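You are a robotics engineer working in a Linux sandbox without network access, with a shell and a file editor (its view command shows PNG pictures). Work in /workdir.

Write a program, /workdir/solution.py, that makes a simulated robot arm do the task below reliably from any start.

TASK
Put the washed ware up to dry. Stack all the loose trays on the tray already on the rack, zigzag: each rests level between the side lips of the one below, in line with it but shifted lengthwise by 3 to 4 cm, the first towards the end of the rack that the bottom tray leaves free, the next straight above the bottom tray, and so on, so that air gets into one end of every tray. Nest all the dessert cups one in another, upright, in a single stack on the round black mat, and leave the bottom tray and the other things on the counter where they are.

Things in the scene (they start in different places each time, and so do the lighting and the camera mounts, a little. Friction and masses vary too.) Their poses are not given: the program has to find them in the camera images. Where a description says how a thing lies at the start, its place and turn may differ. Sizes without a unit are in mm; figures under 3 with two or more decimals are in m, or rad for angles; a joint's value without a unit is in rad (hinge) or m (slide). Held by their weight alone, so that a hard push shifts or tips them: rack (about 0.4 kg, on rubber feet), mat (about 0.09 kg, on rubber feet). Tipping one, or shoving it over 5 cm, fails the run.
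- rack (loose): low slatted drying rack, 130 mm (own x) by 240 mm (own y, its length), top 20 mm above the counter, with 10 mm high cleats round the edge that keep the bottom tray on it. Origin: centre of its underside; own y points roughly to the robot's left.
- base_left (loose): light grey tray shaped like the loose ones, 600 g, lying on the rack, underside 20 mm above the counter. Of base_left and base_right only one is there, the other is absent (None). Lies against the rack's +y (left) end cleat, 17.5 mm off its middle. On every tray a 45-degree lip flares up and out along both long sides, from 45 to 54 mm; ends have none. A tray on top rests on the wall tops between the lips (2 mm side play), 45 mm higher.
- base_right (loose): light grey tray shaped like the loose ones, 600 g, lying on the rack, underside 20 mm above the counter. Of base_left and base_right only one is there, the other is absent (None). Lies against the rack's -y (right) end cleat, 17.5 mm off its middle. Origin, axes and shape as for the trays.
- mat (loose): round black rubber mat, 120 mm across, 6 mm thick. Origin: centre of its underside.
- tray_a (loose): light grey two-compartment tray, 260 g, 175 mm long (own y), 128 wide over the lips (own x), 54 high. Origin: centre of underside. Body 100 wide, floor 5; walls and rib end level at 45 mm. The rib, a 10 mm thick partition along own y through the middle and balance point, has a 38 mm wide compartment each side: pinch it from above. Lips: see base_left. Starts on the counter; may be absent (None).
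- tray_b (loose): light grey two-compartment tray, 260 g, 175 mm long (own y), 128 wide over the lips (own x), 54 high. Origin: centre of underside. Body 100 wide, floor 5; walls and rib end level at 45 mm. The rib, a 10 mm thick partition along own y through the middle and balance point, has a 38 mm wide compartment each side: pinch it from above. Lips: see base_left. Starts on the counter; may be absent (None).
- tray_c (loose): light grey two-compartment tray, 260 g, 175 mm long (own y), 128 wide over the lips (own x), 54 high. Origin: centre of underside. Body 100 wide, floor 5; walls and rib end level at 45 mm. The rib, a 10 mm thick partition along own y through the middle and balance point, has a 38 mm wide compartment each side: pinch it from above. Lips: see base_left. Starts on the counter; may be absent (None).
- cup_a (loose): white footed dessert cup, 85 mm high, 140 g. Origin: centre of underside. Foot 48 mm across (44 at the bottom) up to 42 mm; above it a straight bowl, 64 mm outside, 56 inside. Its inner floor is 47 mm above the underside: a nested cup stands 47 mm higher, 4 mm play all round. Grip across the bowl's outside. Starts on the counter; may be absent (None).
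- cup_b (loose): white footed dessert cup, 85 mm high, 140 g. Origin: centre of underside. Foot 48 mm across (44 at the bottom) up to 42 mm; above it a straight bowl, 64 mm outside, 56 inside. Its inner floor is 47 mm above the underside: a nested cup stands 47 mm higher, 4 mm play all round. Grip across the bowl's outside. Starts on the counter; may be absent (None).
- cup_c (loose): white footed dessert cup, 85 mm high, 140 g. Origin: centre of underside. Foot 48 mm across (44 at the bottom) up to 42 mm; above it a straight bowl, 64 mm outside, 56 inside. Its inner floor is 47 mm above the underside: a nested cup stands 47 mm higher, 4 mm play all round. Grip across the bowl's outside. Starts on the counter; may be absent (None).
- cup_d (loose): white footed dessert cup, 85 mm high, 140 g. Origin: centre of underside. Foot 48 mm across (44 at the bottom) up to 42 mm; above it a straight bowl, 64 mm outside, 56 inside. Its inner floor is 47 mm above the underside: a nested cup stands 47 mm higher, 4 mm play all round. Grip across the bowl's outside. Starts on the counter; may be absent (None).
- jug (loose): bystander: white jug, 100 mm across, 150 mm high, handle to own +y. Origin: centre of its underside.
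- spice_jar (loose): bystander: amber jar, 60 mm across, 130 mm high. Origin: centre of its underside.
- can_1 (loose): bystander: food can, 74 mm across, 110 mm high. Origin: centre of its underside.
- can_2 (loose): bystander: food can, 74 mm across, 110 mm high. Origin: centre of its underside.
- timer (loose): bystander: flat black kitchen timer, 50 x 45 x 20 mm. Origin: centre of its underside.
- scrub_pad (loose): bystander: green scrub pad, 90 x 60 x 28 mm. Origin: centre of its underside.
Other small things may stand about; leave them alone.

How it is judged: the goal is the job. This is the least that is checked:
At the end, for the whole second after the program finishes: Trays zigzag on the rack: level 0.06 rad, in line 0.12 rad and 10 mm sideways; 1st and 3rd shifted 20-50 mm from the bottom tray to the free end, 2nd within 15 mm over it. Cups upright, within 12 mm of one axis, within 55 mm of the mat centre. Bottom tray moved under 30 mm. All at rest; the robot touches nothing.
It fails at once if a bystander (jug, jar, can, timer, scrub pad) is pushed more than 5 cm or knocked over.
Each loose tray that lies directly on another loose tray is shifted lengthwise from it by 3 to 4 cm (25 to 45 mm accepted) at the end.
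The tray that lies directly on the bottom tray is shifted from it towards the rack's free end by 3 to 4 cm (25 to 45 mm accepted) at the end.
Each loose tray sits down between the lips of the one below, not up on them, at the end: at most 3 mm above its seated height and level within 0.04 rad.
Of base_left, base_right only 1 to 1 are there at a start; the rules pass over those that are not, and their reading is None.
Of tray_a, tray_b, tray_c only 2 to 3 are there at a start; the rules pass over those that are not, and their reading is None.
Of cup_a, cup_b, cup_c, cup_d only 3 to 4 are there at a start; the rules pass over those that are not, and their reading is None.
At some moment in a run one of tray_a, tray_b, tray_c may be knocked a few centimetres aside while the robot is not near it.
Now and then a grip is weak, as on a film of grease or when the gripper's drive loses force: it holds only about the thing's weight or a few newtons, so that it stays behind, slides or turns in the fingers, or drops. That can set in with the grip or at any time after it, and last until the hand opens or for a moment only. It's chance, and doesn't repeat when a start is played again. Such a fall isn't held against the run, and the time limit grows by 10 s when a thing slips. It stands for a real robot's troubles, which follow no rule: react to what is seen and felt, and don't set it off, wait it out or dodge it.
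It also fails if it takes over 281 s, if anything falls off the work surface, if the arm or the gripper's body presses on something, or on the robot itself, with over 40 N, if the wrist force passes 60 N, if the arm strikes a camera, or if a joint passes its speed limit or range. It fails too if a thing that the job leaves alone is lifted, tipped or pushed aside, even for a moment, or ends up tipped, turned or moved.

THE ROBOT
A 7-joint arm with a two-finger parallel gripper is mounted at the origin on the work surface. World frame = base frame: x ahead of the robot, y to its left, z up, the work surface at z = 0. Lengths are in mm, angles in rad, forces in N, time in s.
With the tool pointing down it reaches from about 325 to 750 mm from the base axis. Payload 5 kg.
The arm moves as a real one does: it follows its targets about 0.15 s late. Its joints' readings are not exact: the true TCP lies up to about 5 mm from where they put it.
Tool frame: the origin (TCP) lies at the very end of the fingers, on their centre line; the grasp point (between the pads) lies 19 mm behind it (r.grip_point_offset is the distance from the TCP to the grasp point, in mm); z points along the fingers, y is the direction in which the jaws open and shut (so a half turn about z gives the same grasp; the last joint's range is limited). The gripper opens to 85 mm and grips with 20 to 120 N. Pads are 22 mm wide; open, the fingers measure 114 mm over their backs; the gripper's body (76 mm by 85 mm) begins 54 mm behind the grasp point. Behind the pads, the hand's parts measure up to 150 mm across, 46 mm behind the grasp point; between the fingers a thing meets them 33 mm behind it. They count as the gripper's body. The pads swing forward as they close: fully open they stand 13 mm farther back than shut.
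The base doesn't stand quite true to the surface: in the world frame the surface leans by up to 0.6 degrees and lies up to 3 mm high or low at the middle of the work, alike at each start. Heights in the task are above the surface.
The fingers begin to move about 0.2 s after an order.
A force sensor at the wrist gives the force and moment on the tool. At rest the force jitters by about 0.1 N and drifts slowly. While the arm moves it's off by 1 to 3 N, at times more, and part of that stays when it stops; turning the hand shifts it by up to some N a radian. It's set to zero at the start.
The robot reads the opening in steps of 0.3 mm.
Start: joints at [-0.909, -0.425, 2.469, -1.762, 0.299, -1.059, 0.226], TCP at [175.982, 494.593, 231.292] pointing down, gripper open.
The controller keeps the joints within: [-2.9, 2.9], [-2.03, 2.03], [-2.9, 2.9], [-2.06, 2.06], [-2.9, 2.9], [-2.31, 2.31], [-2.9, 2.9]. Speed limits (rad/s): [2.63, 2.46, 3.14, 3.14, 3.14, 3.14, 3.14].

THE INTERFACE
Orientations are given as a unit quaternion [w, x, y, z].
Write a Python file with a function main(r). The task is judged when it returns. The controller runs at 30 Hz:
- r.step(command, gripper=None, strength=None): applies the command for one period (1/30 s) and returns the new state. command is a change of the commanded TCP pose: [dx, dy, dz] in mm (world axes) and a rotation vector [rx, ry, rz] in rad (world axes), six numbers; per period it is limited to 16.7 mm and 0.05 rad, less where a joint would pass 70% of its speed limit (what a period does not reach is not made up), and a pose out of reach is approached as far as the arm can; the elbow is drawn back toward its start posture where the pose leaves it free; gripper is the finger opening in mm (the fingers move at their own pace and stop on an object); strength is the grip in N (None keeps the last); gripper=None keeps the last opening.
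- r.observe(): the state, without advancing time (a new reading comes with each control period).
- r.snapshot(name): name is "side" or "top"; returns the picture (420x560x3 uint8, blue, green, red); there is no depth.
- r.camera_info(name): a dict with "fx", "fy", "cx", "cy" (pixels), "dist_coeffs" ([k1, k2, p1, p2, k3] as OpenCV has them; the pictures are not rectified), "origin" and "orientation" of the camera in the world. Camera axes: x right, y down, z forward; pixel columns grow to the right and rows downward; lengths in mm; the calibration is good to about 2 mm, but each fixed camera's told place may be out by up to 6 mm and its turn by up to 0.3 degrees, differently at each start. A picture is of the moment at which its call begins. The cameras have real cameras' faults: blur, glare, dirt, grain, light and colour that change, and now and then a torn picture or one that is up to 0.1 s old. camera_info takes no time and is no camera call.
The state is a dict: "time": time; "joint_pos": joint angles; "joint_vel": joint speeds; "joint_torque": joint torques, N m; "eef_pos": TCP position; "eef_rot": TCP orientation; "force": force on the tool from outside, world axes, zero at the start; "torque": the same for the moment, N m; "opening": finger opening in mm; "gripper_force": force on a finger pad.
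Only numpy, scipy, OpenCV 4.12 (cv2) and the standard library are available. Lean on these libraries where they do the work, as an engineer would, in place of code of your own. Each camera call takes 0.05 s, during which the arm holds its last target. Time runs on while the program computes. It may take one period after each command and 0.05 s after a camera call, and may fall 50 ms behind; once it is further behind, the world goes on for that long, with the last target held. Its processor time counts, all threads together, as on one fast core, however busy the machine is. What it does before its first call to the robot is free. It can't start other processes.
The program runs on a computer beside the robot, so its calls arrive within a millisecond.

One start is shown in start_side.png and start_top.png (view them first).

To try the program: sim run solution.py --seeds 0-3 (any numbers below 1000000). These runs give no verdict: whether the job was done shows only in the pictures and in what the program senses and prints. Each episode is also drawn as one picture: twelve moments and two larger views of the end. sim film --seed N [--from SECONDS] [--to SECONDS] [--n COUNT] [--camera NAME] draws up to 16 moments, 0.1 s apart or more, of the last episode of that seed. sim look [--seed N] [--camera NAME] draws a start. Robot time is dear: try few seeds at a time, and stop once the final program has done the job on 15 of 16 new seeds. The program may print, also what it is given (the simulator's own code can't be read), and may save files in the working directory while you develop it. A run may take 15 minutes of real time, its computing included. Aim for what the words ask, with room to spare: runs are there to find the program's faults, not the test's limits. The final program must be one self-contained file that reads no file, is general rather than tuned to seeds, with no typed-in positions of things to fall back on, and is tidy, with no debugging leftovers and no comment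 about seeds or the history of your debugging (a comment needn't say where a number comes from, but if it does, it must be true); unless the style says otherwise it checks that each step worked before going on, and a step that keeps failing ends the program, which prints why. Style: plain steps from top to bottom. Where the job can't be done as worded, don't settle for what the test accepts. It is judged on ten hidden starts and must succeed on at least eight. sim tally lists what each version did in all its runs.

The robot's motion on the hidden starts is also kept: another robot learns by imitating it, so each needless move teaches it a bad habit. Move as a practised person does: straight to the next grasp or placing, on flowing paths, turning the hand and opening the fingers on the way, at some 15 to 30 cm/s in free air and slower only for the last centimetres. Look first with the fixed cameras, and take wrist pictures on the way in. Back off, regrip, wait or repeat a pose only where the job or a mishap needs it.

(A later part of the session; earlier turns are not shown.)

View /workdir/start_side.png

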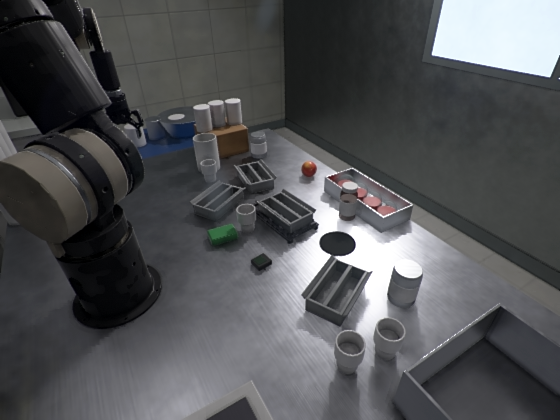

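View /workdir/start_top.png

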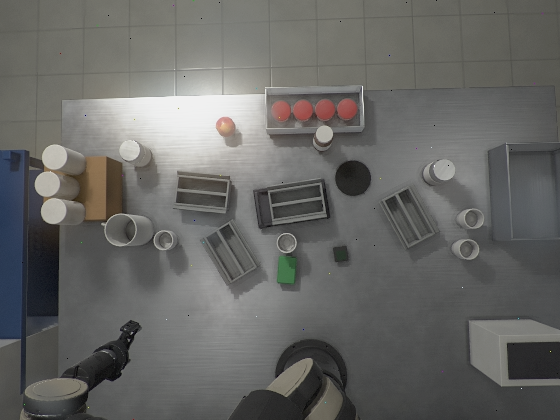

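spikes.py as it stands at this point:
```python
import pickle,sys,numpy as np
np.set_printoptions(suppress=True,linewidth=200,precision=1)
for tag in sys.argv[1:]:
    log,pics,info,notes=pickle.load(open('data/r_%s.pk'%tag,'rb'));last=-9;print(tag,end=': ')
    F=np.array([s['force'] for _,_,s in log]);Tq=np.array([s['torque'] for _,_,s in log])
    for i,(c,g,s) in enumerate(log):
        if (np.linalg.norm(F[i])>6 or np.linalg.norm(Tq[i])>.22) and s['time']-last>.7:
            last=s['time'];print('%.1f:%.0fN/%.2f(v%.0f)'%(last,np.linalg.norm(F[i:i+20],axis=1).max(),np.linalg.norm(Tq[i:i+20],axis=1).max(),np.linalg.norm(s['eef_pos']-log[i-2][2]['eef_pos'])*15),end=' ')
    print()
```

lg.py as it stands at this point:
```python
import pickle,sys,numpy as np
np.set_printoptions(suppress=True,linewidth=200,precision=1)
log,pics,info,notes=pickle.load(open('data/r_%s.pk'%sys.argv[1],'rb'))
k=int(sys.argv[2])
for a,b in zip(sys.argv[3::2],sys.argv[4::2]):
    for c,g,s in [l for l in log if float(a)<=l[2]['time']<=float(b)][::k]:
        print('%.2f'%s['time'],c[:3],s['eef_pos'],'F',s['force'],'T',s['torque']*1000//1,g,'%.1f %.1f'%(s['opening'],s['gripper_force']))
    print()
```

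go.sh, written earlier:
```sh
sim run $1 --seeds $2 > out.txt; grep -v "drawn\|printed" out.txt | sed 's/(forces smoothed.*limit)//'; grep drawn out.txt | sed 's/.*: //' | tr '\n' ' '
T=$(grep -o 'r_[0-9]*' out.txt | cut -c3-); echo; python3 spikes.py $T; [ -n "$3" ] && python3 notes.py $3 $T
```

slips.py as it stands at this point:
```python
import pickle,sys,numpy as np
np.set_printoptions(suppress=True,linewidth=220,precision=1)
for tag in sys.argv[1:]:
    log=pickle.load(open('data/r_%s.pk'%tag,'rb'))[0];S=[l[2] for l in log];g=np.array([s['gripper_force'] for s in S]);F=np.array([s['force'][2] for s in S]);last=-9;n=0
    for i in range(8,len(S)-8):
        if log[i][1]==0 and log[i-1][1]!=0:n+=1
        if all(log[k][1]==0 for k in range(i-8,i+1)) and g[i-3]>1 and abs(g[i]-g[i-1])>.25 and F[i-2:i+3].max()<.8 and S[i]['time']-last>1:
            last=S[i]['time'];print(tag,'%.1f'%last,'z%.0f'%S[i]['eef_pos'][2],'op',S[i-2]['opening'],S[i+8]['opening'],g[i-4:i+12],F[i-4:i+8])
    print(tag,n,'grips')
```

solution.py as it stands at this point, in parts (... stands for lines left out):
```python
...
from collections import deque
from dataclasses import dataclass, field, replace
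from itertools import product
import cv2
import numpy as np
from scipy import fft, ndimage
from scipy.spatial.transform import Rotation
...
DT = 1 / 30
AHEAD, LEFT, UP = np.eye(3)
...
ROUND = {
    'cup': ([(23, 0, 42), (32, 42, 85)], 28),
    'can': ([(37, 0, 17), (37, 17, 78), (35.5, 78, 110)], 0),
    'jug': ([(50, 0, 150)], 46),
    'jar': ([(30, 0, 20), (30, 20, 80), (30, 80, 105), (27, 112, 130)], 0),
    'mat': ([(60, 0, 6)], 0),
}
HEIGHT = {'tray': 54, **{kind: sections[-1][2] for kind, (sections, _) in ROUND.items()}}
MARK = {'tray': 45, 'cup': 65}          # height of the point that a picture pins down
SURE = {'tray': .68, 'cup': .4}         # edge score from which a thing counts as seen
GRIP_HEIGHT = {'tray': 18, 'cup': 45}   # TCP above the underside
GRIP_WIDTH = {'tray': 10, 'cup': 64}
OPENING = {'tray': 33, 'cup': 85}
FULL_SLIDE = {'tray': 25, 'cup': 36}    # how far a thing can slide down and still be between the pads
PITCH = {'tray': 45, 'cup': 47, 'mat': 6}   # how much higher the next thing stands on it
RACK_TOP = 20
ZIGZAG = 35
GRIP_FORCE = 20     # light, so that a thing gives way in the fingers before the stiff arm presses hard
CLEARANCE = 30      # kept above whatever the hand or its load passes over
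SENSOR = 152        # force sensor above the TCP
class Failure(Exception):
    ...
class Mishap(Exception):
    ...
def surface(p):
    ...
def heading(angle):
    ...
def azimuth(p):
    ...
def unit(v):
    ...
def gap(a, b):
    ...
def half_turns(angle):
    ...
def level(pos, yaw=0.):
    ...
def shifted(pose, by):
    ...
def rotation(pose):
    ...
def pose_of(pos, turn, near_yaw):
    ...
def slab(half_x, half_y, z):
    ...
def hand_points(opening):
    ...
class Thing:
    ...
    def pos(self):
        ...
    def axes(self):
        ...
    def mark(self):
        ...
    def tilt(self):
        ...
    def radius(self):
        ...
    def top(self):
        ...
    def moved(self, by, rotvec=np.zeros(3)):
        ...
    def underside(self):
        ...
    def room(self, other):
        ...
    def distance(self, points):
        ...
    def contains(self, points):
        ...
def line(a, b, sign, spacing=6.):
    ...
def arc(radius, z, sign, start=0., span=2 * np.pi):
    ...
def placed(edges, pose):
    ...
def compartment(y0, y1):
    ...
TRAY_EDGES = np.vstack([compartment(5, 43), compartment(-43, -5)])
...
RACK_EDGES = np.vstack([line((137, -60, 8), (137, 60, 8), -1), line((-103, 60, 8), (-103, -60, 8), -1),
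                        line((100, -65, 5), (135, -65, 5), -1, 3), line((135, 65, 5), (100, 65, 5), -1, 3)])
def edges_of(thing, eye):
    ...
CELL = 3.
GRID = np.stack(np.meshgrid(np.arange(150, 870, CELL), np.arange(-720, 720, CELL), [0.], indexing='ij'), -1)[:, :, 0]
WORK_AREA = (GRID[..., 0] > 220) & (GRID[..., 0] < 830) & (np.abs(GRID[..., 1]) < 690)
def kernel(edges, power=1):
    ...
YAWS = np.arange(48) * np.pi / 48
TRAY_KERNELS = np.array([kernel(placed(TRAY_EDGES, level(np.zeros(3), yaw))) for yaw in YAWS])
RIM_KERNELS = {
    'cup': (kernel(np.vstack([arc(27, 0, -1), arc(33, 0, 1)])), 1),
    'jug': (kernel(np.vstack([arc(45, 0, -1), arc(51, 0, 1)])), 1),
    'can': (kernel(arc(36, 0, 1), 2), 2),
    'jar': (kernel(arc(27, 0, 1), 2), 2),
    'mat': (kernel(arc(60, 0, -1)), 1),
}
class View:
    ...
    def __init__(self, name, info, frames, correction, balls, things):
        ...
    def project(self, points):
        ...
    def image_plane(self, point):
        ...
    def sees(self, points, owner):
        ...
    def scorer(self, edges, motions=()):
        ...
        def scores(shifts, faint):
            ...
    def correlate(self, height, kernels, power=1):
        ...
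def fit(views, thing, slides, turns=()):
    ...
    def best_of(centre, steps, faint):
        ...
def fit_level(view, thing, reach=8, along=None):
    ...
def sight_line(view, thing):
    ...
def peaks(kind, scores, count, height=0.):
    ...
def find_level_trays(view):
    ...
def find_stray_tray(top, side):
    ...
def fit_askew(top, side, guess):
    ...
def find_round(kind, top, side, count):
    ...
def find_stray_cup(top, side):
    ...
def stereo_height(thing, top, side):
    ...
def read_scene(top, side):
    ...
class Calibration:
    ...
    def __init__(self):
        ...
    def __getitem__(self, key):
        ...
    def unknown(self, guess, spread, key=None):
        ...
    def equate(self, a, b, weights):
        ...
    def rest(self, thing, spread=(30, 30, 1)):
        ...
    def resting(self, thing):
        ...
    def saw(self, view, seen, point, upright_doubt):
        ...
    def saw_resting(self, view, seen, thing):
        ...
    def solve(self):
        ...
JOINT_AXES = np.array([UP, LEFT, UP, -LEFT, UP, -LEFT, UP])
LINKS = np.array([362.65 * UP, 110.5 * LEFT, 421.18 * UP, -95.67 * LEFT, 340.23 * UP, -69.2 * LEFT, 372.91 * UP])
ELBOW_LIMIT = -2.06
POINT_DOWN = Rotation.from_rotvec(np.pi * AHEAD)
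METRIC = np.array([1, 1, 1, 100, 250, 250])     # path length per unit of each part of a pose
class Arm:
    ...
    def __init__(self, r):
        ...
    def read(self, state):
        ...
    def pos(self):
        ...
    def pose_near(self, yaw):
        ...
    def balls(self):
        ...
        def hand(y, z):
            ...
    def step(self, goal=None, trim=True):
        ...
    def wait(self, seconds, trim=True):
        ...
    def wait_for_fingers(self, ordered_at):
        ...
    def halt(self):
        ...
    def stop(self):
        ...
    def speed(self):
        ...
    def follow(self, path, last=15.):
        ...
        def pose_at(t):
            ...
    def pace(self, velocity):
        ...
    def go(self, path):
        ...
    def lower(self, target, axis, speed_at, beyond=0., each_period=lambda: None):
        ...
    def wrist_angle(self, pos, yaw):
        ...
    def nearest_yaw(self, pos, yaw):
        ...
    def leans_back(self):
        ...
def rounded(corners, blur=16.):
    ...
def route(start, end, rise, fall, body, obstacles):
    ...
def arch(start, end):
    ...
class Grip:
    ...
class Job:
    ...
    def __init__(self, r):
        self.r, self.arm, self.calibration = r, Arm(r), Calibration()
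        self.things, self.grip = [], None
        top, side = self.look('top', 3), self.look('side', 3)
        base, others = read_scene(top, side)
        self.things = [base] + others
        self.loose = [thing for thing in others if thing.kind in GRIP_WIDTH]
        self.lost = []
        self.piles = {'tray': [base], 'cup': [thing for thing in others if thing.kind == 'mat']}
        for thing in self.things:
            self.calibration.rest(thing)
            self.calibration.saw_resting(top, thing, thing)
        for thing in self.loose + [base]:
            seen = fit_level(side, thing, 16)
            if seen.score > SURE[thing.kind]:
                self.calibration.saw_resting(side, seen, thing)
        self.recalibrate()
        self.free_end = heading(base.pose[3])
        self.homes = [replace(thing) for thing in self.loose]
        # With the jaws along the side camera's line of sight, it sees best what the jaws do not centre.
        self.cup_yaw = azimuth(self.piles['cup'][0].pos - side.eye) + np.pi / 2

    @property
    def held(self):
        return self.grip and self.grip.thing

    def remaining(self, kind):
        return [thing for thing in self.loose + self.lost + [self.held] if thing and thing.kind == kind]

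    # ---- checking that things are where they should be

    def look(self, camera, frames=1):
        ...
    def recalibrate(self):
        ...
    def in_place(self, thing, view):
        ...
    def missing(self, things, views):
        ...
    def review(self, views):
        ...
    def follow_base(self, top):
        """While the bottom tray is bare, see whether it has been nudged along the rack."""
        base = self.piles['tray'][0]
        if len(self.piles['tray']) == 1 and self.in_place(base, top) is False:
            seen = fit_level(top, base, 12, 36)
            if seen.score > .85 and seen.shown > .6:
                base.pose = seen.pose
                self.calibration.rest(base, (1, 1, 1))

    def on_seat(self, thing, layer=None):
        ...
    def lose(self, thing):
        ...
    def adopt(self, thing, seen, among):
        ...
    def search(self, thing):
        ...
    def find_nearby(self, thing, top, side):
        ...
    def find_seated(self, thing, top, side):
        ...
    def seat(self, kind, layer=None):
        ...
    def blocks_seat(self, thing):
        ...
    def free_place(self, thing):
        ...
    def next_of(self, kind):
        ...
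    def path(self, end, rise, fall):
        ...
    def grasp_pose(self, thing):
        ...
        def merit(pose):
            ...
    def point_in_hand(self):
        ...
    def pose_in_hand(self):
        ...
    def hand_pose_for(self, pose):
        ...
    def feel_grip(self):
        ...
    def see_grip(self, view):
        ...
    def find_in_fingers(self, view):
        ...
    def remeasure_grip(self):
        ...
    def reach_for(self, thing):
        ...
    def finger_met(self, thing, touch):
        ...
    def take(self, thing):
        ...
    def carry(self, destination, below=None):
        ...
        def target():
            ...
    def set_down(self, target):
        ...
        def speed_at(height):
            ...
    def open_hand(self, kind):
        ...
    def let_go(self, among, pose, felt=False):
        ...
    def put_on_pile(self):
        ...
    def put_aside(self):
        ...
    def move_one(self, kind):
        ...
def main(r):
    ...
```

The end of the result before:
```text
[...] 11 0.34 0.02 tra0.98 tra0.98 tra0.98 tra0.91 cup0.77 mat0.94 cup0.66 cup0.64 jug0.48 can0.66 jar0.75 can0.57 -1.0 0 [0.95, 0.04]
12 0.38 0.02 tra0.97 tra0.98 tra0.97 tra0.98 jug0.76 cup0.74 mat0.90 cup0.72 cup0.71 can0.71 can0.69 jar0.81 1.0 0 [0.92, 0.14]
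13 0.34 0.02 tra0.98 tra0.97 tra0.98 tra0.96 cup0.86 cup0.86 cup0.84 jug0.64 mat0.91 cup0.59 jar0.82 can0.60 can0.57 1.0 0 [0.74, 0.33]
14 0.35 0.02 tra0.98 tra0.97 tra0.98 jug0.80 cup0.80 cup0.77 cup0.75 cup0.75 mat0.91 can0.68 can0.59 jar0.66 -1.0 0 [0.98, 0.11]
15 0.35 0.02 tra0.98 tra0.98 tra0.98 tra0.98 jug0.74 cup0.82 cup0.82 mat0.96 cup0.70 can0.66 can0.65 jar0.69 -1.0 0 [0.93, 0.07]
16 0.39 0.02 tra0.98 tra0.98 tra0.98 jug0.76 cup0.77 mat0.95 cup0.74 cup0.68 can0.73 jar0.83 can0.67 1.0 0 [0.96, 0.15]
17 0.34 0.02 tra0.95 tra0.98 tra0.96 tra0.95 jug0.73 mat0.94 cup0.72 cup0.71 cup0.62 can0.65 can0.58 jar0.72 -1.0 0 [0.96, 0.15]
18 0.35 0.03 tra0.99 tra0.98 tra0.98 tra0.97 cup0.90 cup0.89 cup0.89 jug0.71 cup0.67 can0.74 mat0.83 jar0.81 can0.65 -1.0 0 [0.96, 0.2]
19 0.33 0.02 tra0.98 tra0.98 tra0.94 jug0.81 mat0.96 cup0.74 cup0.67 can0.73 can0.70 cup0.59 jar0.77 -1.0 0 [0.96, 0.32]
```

```bash
cd /workdir && python3 - <<'E'
s=open('solution.py').read()
def rep(a,b,n=1):
    global s
    assert s.count(a)==n,(a,s.count(a)); s=s.replace(a,b)
rep('''        if len(self.piles['tray']) == 1 and self.in_place(base, top) is False:
            seen = fit_level(top, base, 12, 36)
            if seen.score > .85 and seen.shown > .6:
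                base.pose = seen.pose
                self.calibration.rest(base, (1, 1, 1))
''','''        seen = fit_level(top, base, 12, 36)
        if len(self.piles['tray']) == 1 and seen.score > .85 and seen.shown > .6 and gap(seen.pos, base.pos) > 2:
            base.pose = seen.pose
            self.calibration.rest(base, (1, 1, 1))
''')
rep('''        self.free_end = heading(base.pose[3])
''','')
rep('''    def remaining(self, kind):''','''    @property
    def free_end(self):
        return heading(self.piles['tray'][0].pose[3])

    def remaining(self, kind):''')
open('solution.py','w').write(s)
E
rm -f data/r_*.p[0-9]*; mkdir -p old; mv data/r_*.pk old/; sed -i 's/python3 spikes.py $T;/python3 spikes.py $T; python3 slips.py $T | grep -v grips;/' go.sh; sed -i 's/abs(g\[i\]-g\[i-1\])>.25/abs(g[i]-g[i-1])>.6/' slips.py; bash go.sh dev.py 2-5 bad | grep -v "lower None\|took\|REACH"
```

```text
seed 2: ran (80.58 s, 0.65 s of it while the program computed)
  peaks : {'wrist_N': 17.57, 'joint_speed': 0.67}
    48.3 s: the tray slipped out of the fingers
    Done: 4 cups nested, 3 trays stacked.
    AUDIT (0 0.0 0.000 s0.00 v0.00) (39 0.3 0.000 s0.00 v0.00) (35 -7.9 0.004 s0.98 v0.24) (38 0.3 0.004 s0.98 v1.00) cups [-0.5  2.6  5.9] [-1.   3.5 53.2] [ -3.2   5.4 100.4] [ -2.4   5.7 147.4] [0. 0. 0.] 0.77
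    saved data/r_134970
seed 3: ran (67.84 s, 1.19 s of it while the program computed)
  peaks : {'wrist_N': 30.19, 'joint_speed': 0.67}
    42.2 s: the pile of trays has been disturbed
    Done: 3 cups nested, 2 trays stacked.
    AUDIT (0 0.0 0.000 s0.00 v0.00) (37 0.7 0.000 s0.99 v0.24) (3 0.5 0.000 s0.99 v1.00) cups [-0.4 -4.3  5.9] [-0.9 -4.2 52.8] [ 0.4 -3.5 99.9] [-0.1  0.6  0. ] 0.82
    saved data/r_138273
seed 4: ran (67.64 s, 0.26 s of it while the program computed)
  peaks : {'wrist_N': 17.34, 'joint_speed': 0.67}
    26.9 s: the cup slipped out of the fingers
    Done: 3 cups nested, 3 trays stacked.
    AUDIT (0 0.0 0.000 s0.00 v0.00) (37 1.2 0.000 s0.00 v0.00) (2 3.4 0.014 s0.98 v0.24) (40 2.8 0.004 s0.97 v1.00) cups [-3.7 -1.3  6. ] [-1.9 -2.2 53.2] [ -4.5  -1.4 100. ] [0.6 0.4 0. ] 0.83
    saved data/r_137231
seed 5: ran (77.32 s, 0.5 s of it while the program computed)
  peaks : {'wrist_N': 24.88, 'joint_speed': 0.67}
    17.1 s: the cup slipped out of the fingers
    Done: 4 cups nested, 3 trays stacked.
    AUDIT (0 0.0 0.000 s0.00 v0.00) (35 0.0 0.000 s0.00 v0.00) (-1 -0.4 -0.004 s0.99 v0.27) (35 0.4 0.000 s0.99 v1.00) cups [-1.8 -3.8  5.9] [-2.1 -3.7 53. ] [-0.1 -5.2 99.9] [ -0.   -5.1 146.7] [ 0.2 -0.1  0. ] 0.76
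    saved data/r_137993
4 run
/workdir/pics/film_35_2.png /workdir/pics/film_35_3.png /workdir/pics/film_35_4.png /workdir/pics/film_35_5.png 
134970: 7.0:21N/0.55(v2) 12.0:19N/0.98(v4) 16.2:18N/0.46(v4) 20.4:17N/0.72(v3) 24.9:25N/0.74(v2) 30.4:14N/0.31(v6) 35.9:17N/0.25(v2) 41.6:16N/0.50(v4) 47.2:11N/0.23(v2) 51.2:8N/0.43(v2) 55.6:8N/0.38(v4) 60.8:11N/0.89(v4) 64.9:2N/0.26(v1) 69.5:11N/0.44(v1) 73.8:2N/0.55(v5) 
138273: 7.2:16N/0.71(v6) 13.0:32N/1.46(v5) 16.8:24N/0.72(v2) 20.6:27N/0.38(v5) 25.1:25N/1.10(v2) 29.7:25N/0.57(v5) 34.1:10N/0.63(v1) 37.7:6N/0.40(v5) 41.8:16N/0.79(v6) 49.6:7N/0.23(v3) 53.5:3N/0.41(v4) 57.4:5N/0.32(v2) 58.3:4N/0.33(v205) 61.1:6N/0.60(v4) 
137231: 6.6:13N/0.48(v7) 11.3:14N/0.75(v4) 15.8:17N/0.88(v6) 20.2:17N/0.69(v4) 25.8:14N/0.57(v5) 30.1:22N/0.72(v3) 35.9:20N/0.71(v5) 40.1:8N/0.42(v6) 44.0:3N/0.26(v5) 48.6:12N/0.28(v1) 52.7:6N/0.39(v4) 57.0:10N/0.40(v2) 61.2:7N/0.44(v4) 
137993: 6.8:14N/0.38(v6) 12.0:26N/1.19(v5) 16.0:12N/0.36(v7) 19.9:18N/0.74(v3) 28.1:25N/0.65(v2) 33.5:19N/0.86(v8) 39.1:12N/0.26(v4) 44.9:17N/0.73(v5) 49.6:13N/0.58(v6) 53.4:8N/0.31(v2) 61.6:7N/0.24(v3) 66.7:11N/0.35(v2) 70.7:8N/0.45(v5) 
134970 25.2 z50 op 64.68 62.327999999999996 [22.3 22.5 22.5 21.9 28.7 28.8 28.8 28.8 28.8 28.8 28.8 28.8 28.8 28.8 28.8 28.8] [-0.8 -1.4 -2.  -1.2 -2.1 -2.5 -3.3 -3.2 -2.3 -2.3 -2.5 -1.4]
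134970 47.5 z21 op 9.701999999999998 9.701999999999998 [21.9 19.4 19.2 19.  12.1 10.1  9.5  9.2  8.7  8.4  8.7  9.3  6.6  3.8  0.   0. ] [10.4  1.6  0.3 -1.  -1.  -0.9 -1.1 -1.  -1.6 -1.5 -1.2 -0.7]
138273 57.7 z37 op 9.701999999999998 9.701999999999998 [22.5 22.4 22.  21.5 20.8 20.8 20.8 20.8 20.8 20.8 20.8 20.8 20.8 20.8 20.8 20.8] [-2.4 -2.6 -2.9 -2.8 -3.1 -3.1 -3.6 -4.  -4.1 -3.5 -3.3 -3.4]
137231 26.1 z48 op 62.034 62.327999999999996 [22.1 15.2 26.2 26.2 16.5 12.6 11.8 11.2 10.2  9.   7.8  6.6  6.3  9.  10.3  0. ] [10.4  0.7 -0.6 -1.7 -1.5 -1.  -1.1 -2.  -1.7 -1.7 -2.  -1.8]
137993 16.2 z47 op 62.034 62.327999999999996 [22.5 22.5 17.6 17.5  7.4  3.9  3.4  3.2  3.   2.8  2.5  2.5  2.6  1.8  2.1  0. ] [ 5.4  5.3 -0.  -0.5 -1.  -0.9 -0.7 -1.  -0.8 -1.2 -1.1 -1.2]
137993 29.5 z192 op 62.622 62.034 [22.2 22.2 22.2 22.2 31.5 31.5 16.  13.4 27.5 27.5 27.5 27.5 27.5 27.5 27.5 27.5] [-1.  -1.7 -2.1 -1.5 -1.  -1.3 -2.2 -1.1 -0.5 -1.1 -1.3 -1.4]
== 134970
10.1 see_grip [  3.   -0.1 -44.5] 0.00
12.0 lower [-2.1  0.5 12.3] [-0.3  0.1 -0.2]
18.1 see_grip [  0.8   0.1 -44.4] 0.00
20.4 lower [-1.7 -0.9 14.7] [0.1 0.1 0.6]
27.2 in_fingers [ 3.2 -1.6 -0.6] 0.07 0.63 0.74
27.2 REMEASURE [  3.4   0.  -45.4] -0.06 3.00
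30.4 lower [-0.2 -0.4 11.2] [ 0.1 -0.   1.7]
39.1 see_grip [  1.4  -0.2 -43.4] 0.00
41.6 lower [-1.1 -0.6 14.3] [ 0.1  0.  -0.2]
47.9 LOSE tray [363.1 243.4   0.1]
48.3 SEARCH
48.3 ADOPT True tray [355.  240.4   0.5] [1.69, 0.0, 0.0] 0.96
53.8 see_grip [ -0.6  -0.1 -18. ] 0.00
55.7 lower [-1.4  0.1  7.7] [ 0.1 -0.1  0.8]
56.1    ? top tray [ 677.7 -192.6    2.6] False [-6.5 11.3  0. ] 0.29 0.98
56.1    ? side tray [ 677.7 -192.6    2.6] False [11.3  3.7  0. ] 0.34 1.00
56.1    ? top tray [ 677.7 -192.6    2.6] False [-6.1 11.6 -0. ] 0.41 0.98
56.1 LOSE tray [ 677.7 -192.6    2.6]
56.1 SEARCH
56.1 ADOPT True tray [ 653.9 -160.6    2.4] [3.03, 0.0, 0.0] 0.96
62.9 in_fingers [1.  4.1 2.6] 0.07 0.42 0.72
62.9 see_grip [ -2.3   0.1 -17.9] 0.00
64.8 lower [-0.7  0.5  5.1] [0.1 0.1 0.5]
72.0 in_fingers [-1.1 -5.5  0.1] 0.01 0.56 0.70
72.0 see_grip [  0.2  -0.1 -18.3] 0.00
73.9 lower [-0.3  0.4  4. ] [0.1 0.1 0.3]
== 138273
11.1 see_grip [  1.3   0.  -45. ] 0.00
13.0 lower [-4.3 -1.5 27.5] [ 0.1  0.  -0.4]
18.2 see_grip [  2.   -0.  -44.6] 0.00
20.6 lower [-0.5  0.2 19.9] [ 0.1  0.1 -0.2]
27.4 see_grip [  0.9  -0.  -44.6] 0.00
29.7 lower [-1.4 -0.7 19.4] [ 0.1 -0.   0.1]
35.8 see_grip [  0.8   0.1 -17.9] 0.00
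37.6 lower [-0.9  0.3  4. ] [0.1 0.  0.6]
41.9    ? top tray [596.   99.3  66.9] False [-1.9  5.8  0. ] 0.67 1.00
41.9    ? side tray [596.   99.3  66.9] False [11.  -8.9  0. ] 0.31 1.00
41.9    ? top tray [596.   99.3  66.9] False [-1.9  5.3  0. ] 0.64 1.00
41.9 LOSE tray [596.   99.3  66.9]
42.2 SEARCH
44.9 ADOPT True tray [594.4 280.4  15.1] [1.59, -0.18, -0.01] 0.94
51.5 see_grip [ -0.7   0.  -17.9] 0.00
53.5 lower [-0.5  0.5  4.1] [0.1 0.2 0.1]
59.3 see_grip [ -1.1  -0.1 -17.3] 0.00
61.1 lower [-1.2 -0.1  6.3] [0.1 0.6 1. ]
== 137231
9.5 see_grip [ -2.   -0.1 -44.2] 0.00
11.3 lower [-3.5 -0.1 14.2] [0.  0.1 0.1]
18.0 see_grip [ -1.7  -0.1 -45.2] 0.00
20.2 lower [-2.7  0.1 14.9] [0.  0.3 1.1]
26.5 LOSE cup [ 356.4 -452.7    1.6]
26.9 SEARCH
26.9 ADOPT True cup [ 356.4 -452.7    1.6] [0.0, 0.0, 0.0] 0.83
33.5 see_grip [ -1.6   0.1 -45.7] 0.00
35.9 lower [-1.7 -0.6 20.9] [ 0.1 -0.1 -0.1]
42.4 see_grip [  1.    0.3 -16.5] 0.00
44.0 lower [-0.2  0.8  4.4] [-0.3  0.1  1.2]
50.8 see_grip [  0.4   0.  -18. ] 0.00
52.7 lower [-1.   0.8  6.8] [0.1 0.  0.6]
59.2 see_grip [ -1.9  -0.1 -17.7] 0.00
61.2 lower [-0.7  0.6  5.1] [ 0.1  0.1 -0.6]
== 137993
10.0 see_grip [ -0.5   0.  -45.5] 0.00
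12.0 lower [-3.1 -1.2 17.3] [-0.   0.  -0.7]
16.7 LOSE cup [491.7 414.2   1.1]
17.1 SEARCH
17.1 ADOPT True cup [491.7 414.2   1.1] [0.0, 0.0, 0.0] 0.73
21.6 see_grip [  0.4  -0.  -44.9] 0.00
23.8 lower [-0.5 -0.3  3.2] [0.  0.  0.5]
30.4 in_fingers [-2.5  1.  -1.4] 0.06 0.53 0.75
30.4 REMEASURE [ -3.4   0.  -46.4] 0.00 3.00
33.6 lower [ 0.4 -1.  12.5] [0.2 0.1 0.2]
42.3 see_grip [ -0.4  -0.2 -44.1] 0.00
44.9 lower [-1.1 -1.1 12.5] [ 0.1  0.  -0.8]
51.4 see_grip [  0.1   0.1 -18.2] 0.00
53.2 lower [-1.   0.3  7. ] [ 0.1 -0.   0.7]
59.5 see_grip [ -0.1   0.1 -17.9] 0.00
61.6 lower [-1.5 -0.1  7.5] [ 0.2  0.  -0.3]
62.0    ? side tray [ 441.  -239.2    1.4] False [  3.1 -10.1  -0. ] 0.18 1.00
62.0    ? side tray [ 441.  -239.2    1.4] False [ 2.7 -9.3 -0. ] 0.16 1.00
62.0 LOSE tray [ 441.  -239.2    1.4]
62.0 SEARCH
62.0 ADOPT True tray [ 457.1 -274.7    1.7] [1.64, 0.0, 0.0] 0.99
68.9 see_grip [  0.7   0.1 -18.2] 0.00
70.8 lower [-1.2  0.5  7.1] [ 0.1 -0.1  0.3]
```

View /workdir/pics/film_35_2.png

```bash
cd /workdir && python3 lg.py 138273 1 57.3 58.9 | cut -c1-130; sim film --seed 3 --from 57.3 --to 58.8 --n 8 --camera side
```

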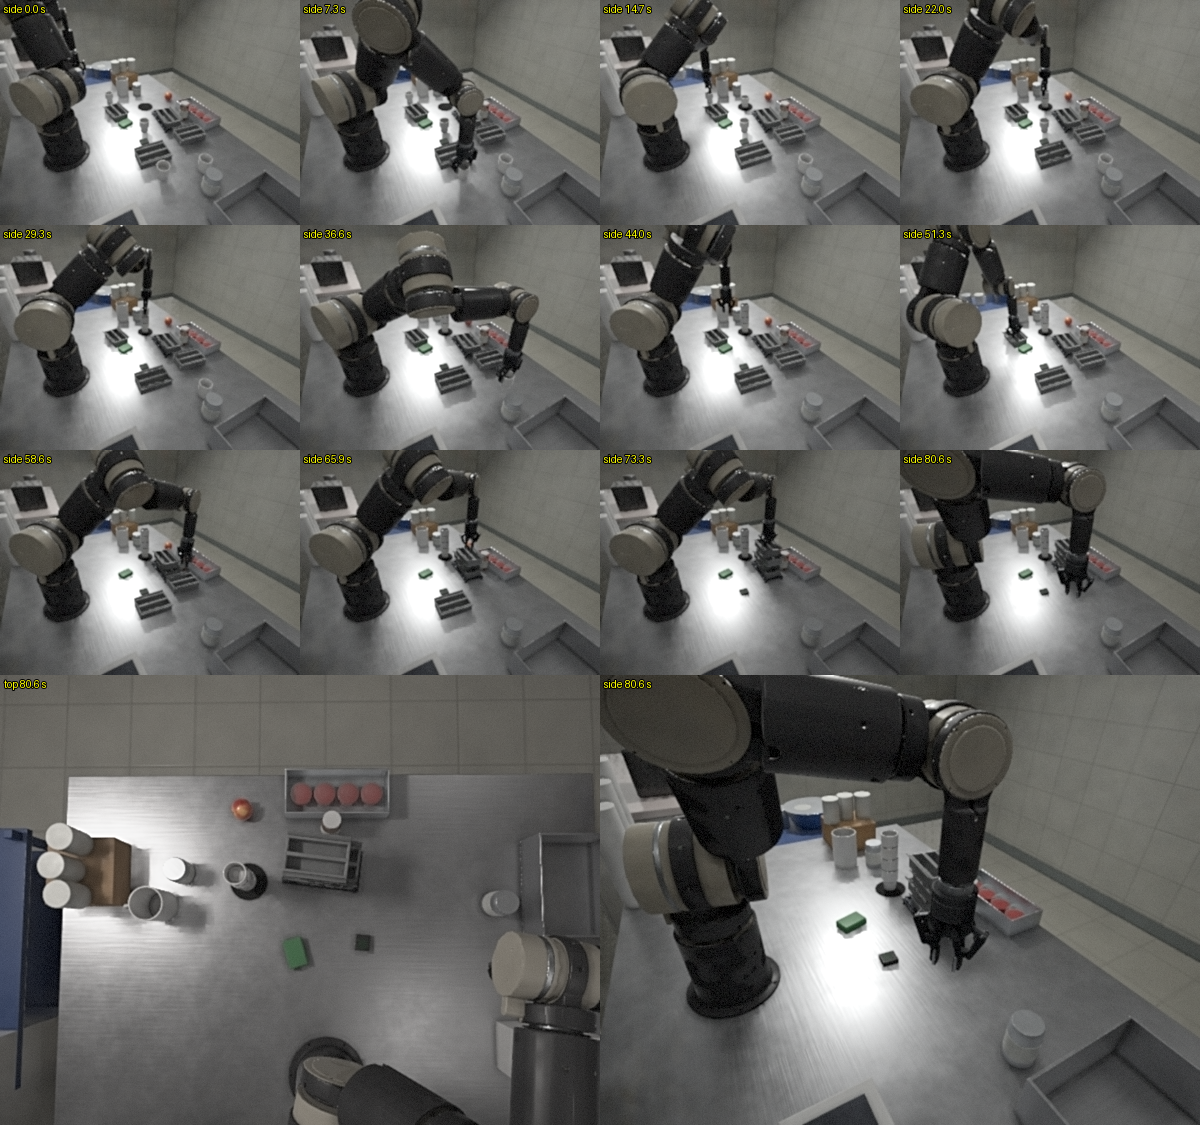

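```text
57.32 [0. 0. 0.] [596.7 283.6  34. ] F [-0.2  0.3 -0.2] T [125.   1.  -2.] 0 17.3 0.0
57.35 [0. 0. 0.] [596.6 283.6  34. ] F [-0.2  0.2 -0.3] T [127.   2.  -5.] 0 12.3 0.0
57.38 [0. 0. 0.] [596.6 283.6  34.1] F [0.8 1.  3.9] T [ 125. -286.   72.] 0 9.7 23.4
57.42 [0. 0. 0.] [596.7 283.7  34.1] F [-0.2  0.4  0.5] T [128. -60.  20.] 0 9.7 23.0
57.50 [ 0.  -0.   0.3] [596.7 283.6  34.3] F [ 0.2  0.3 -2. ] T [191. -15.   9.] 0 9.7 22.6
57.53 [ 0.  -0.   0.6] [596.8 283.6  34.3] F [-0.6  0.1 -1.1] T [189.  54.   0.] 0 9.7 22.8
57.57 [ 0.  -0.   1.1] [596.8 283.5  34.4] F [ 0.3  0.  -1.9] T [208. -36.  23.] 0 9.7 22.6
57.60 [ 0.  -0.   1.6] [596.7 283.5  34.5] F [-0.1  0.3 -2.4] T [188. -16.   1.] 0 9.7 22.5
57.63 [ 0.  -0.   2.3] [596.7 283.6  34.7] F [ 0.2 -0.1 -2.6] T [190.  -5.  -5.] 0 9.7 22.4
57.67 [ 0.  -0.   3.1] [596.6 283.8  35.1] F [-0.1 -0.2 -2.9] T [209.  -7.  -2.] 0 9.7 22.0
57.70 [ 0.  -0.   3.7] [596.5 283.8  35.8] F [ 0.6 -0.2 -2.8] T [229. -29.  12.] 0 9.7 21.5
57.73 [ 0.  -0.   4.4] [596.2 283.5  37.1] F [-0.  -0.5 -3.1] T [214.  19.   3.] 0 9.7 20.8
57.77 [ 0.1 -0.   5.1] [595.9 283.1  39. ] F [-0.1 -0.3 -3.1] T [195.  -7.   4.] 0 9.7 20.8
57.80 [0.1 0.  5.8] [595.7 283.   41.7] F [-0.2 -0.3 -3.6] T [202.  -1.   0.] 0 9.7 20.8
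57.83 [0.1 0.  6.5] [595.5 283.2  45.1] F [-0.5 -0.1 -4. ] T [205.   1.  -3.] 0 9.7 20.8
57.87 [-0. -0.  7.] [595.4 283.5  49.5] F [-0.5 -0.4 -4.1] T [223.   4.   0.] 0 9.7 20.8
57.90 [-0.  -0.   7.7] [595.5 283.9  54.7] F [ 0.1  0.1 -3.5] T [236.  10.  -7.] 0 9.7 20.8
57.93 [-0.  -0.   8.1] [595.7 284.1  60.8] F [ 0.3  0.4 -3.3] T [234.  12.   1.] 0 9.7 20.8
57.97 [-0.  -0.   8.3] [596.1 284.2  67.8] F [ 0.2  0.5 -3.4] T [231.  11.  -1.] 0 9.7 20.8
58.00 [-0.  -0.1  8.3] [596.5 284.1  75.3] F [ 0.8  0.  -4.1] T [225.  11.   2.] 0 9.7 20.8
58.03 [-0.  -0.1  8.1] [597.  284.   83.5] F [-0.5  0.2 -5. ] T [219.  -1.  -2.] 0 9.7 20.8
58.07 [-0.  -0.3  7.7] [597.5 283.9  92. ] F [-0.2 -0.7 -3.5] T [214.   4.  -2.] 0 9.7 20.8
58.10 [-0.  -0.6  7. ] [598.  283.8 100.7] F [-0.4  0.2 -3.5] T [197.  -3.  -1.] 0 9.7 20.8
58.13 [-0.  -1.   6.2] [598.4 283.7 109.5] F [ 0.2  0.2 -2.2] T [209.  -1.  -4.] 0 9.7 20.8
58.17 [-0.  -1.5  5.5] [598.8 283.7 118. ] F [-0.6  1.3 -2.2] T [201.  -3.   4.] 0 9.7 20.8
58.20 [ 0.  -2.1  4.7] [598.9 283.5 126. ] F [-0.5  0.2 -1.5] T [211. -10.  -1.] 0 9.7 20.8
58.23 [ 0.  -2.9  4. ] [599.  283.3 133.3] F [-0.7  0.4 -1.4] T [211.  -7.   4.] 0 9.7 20.8
58.27 [ 0.  -3.7  3.4] [598.8 282.8 139.6] F [-0.6  0.1 -1.5] T [233.  -7.   5.] 0 9.7 20.8
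58.30 [ 0.  -4.6  2.8] [598.4 281.7 144.8] F [ 0.3  0.9 -1.8] T [253.  22.   0.] 0 9.7 20.8
58.33 [ 0.1 -5.4  2.4] [598.  280.2 149.1] F [ 0.1  0.2 -1.4] T [258.   0.   1.] 0 9.7 20.9
58.37 [ 0.1 -6.3  2. ] [597.5 277.6 152.5] F [-0.1  0.8 -2. ] T [334. -15.   6.] 0 9.7 20.9
58.45 [ 0.1 -7.1  1.8] [596.4 266.9 158. ] F [-0.6  0.7 -3.4] T [231.  96.  -4.] 0 9.7 20.8
58.48 [ 0.1 -7.8  1.6] [597.  261.6 160.1] F [ 0.1  0.1 -3. ] T [165.   4.   4.] 0 9.7 20.9
58.52 [ 0.1 -8.4  1.4] [597.7 256.5 161.8] F [ 1.3 -0.3 -2.3] T [135. -56.   3.] 0 9.7 20.9
58.55 [ 0.1 -8.9  1.3] [597.8 251.8 163. ] F [ 0.7  0.3 -1.4] T [202. -57.  11.] 0 9.7 20.9
58.58 [ 0.1 -9.3  1.3] [597.4 246.9 163.6] F [ 0.5  0.1 -1.9] T [255. -27.   8.] 0 9.7 20.9
58.62 [ 0.1 -9.5  1.2] [596.6 241.2 164. ] F [ 0.1  0.7 -2.8] T [291.  16.  -2.] 0 9.7 20.8
58.65 [ 0.1 -9.7  1.1] [596.1 234.5 164.7] F [-0.1  0.9 -3.2] T [291.  38. -11.] 0 9.7 20.8
58.68 [ 0.1 -9.7  1. ] [595.9 226.6 165.7] F [ 0.2  0.8 -3.1] T [264.  37.  -2.] 0 9.7 20.8
58.72 [ 0.1 -9.7  0.9] [596.1 217.5 167. ] F [-1.1  0.6 -2.8] T [236.  34.   4.] 0 9.7 20.8
58.75 [ 0.1 -9.7  0.9] [596.7 207.8 168.7] F [ 0.1  0.9 -3.7] T [191.  16.   1.] 0 9.7 20.8
58.78 [ 0.1 -9.5  0.8] [597.4 197.4 170.4] F [ 0.5  1.1 -2.7] T [148.   1.  -5.] 0 9.7 20.8
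58.82 [ 0.1 -9.2  0.8] [598.2 186.8 172.3] F [ 0.3  1.3 -3.4] T [123.  -6.   1.] 0 9.7 20.8
58.85 [ 0.1 -8.8  0.7] [599.  176.1 174. ] F [ 0.1  1.  -2.7] T [ 88. -17.   3.] 0 9.7 20.8
58.88 [ 0.1 -8.3  0.7] [599.6 165.6 175.6] F [-0.8 -1.  -1.9] T [ 66. -10.   8.] 0 9.7 20.8

picture: /workdir/pics/part_9_3.png
```

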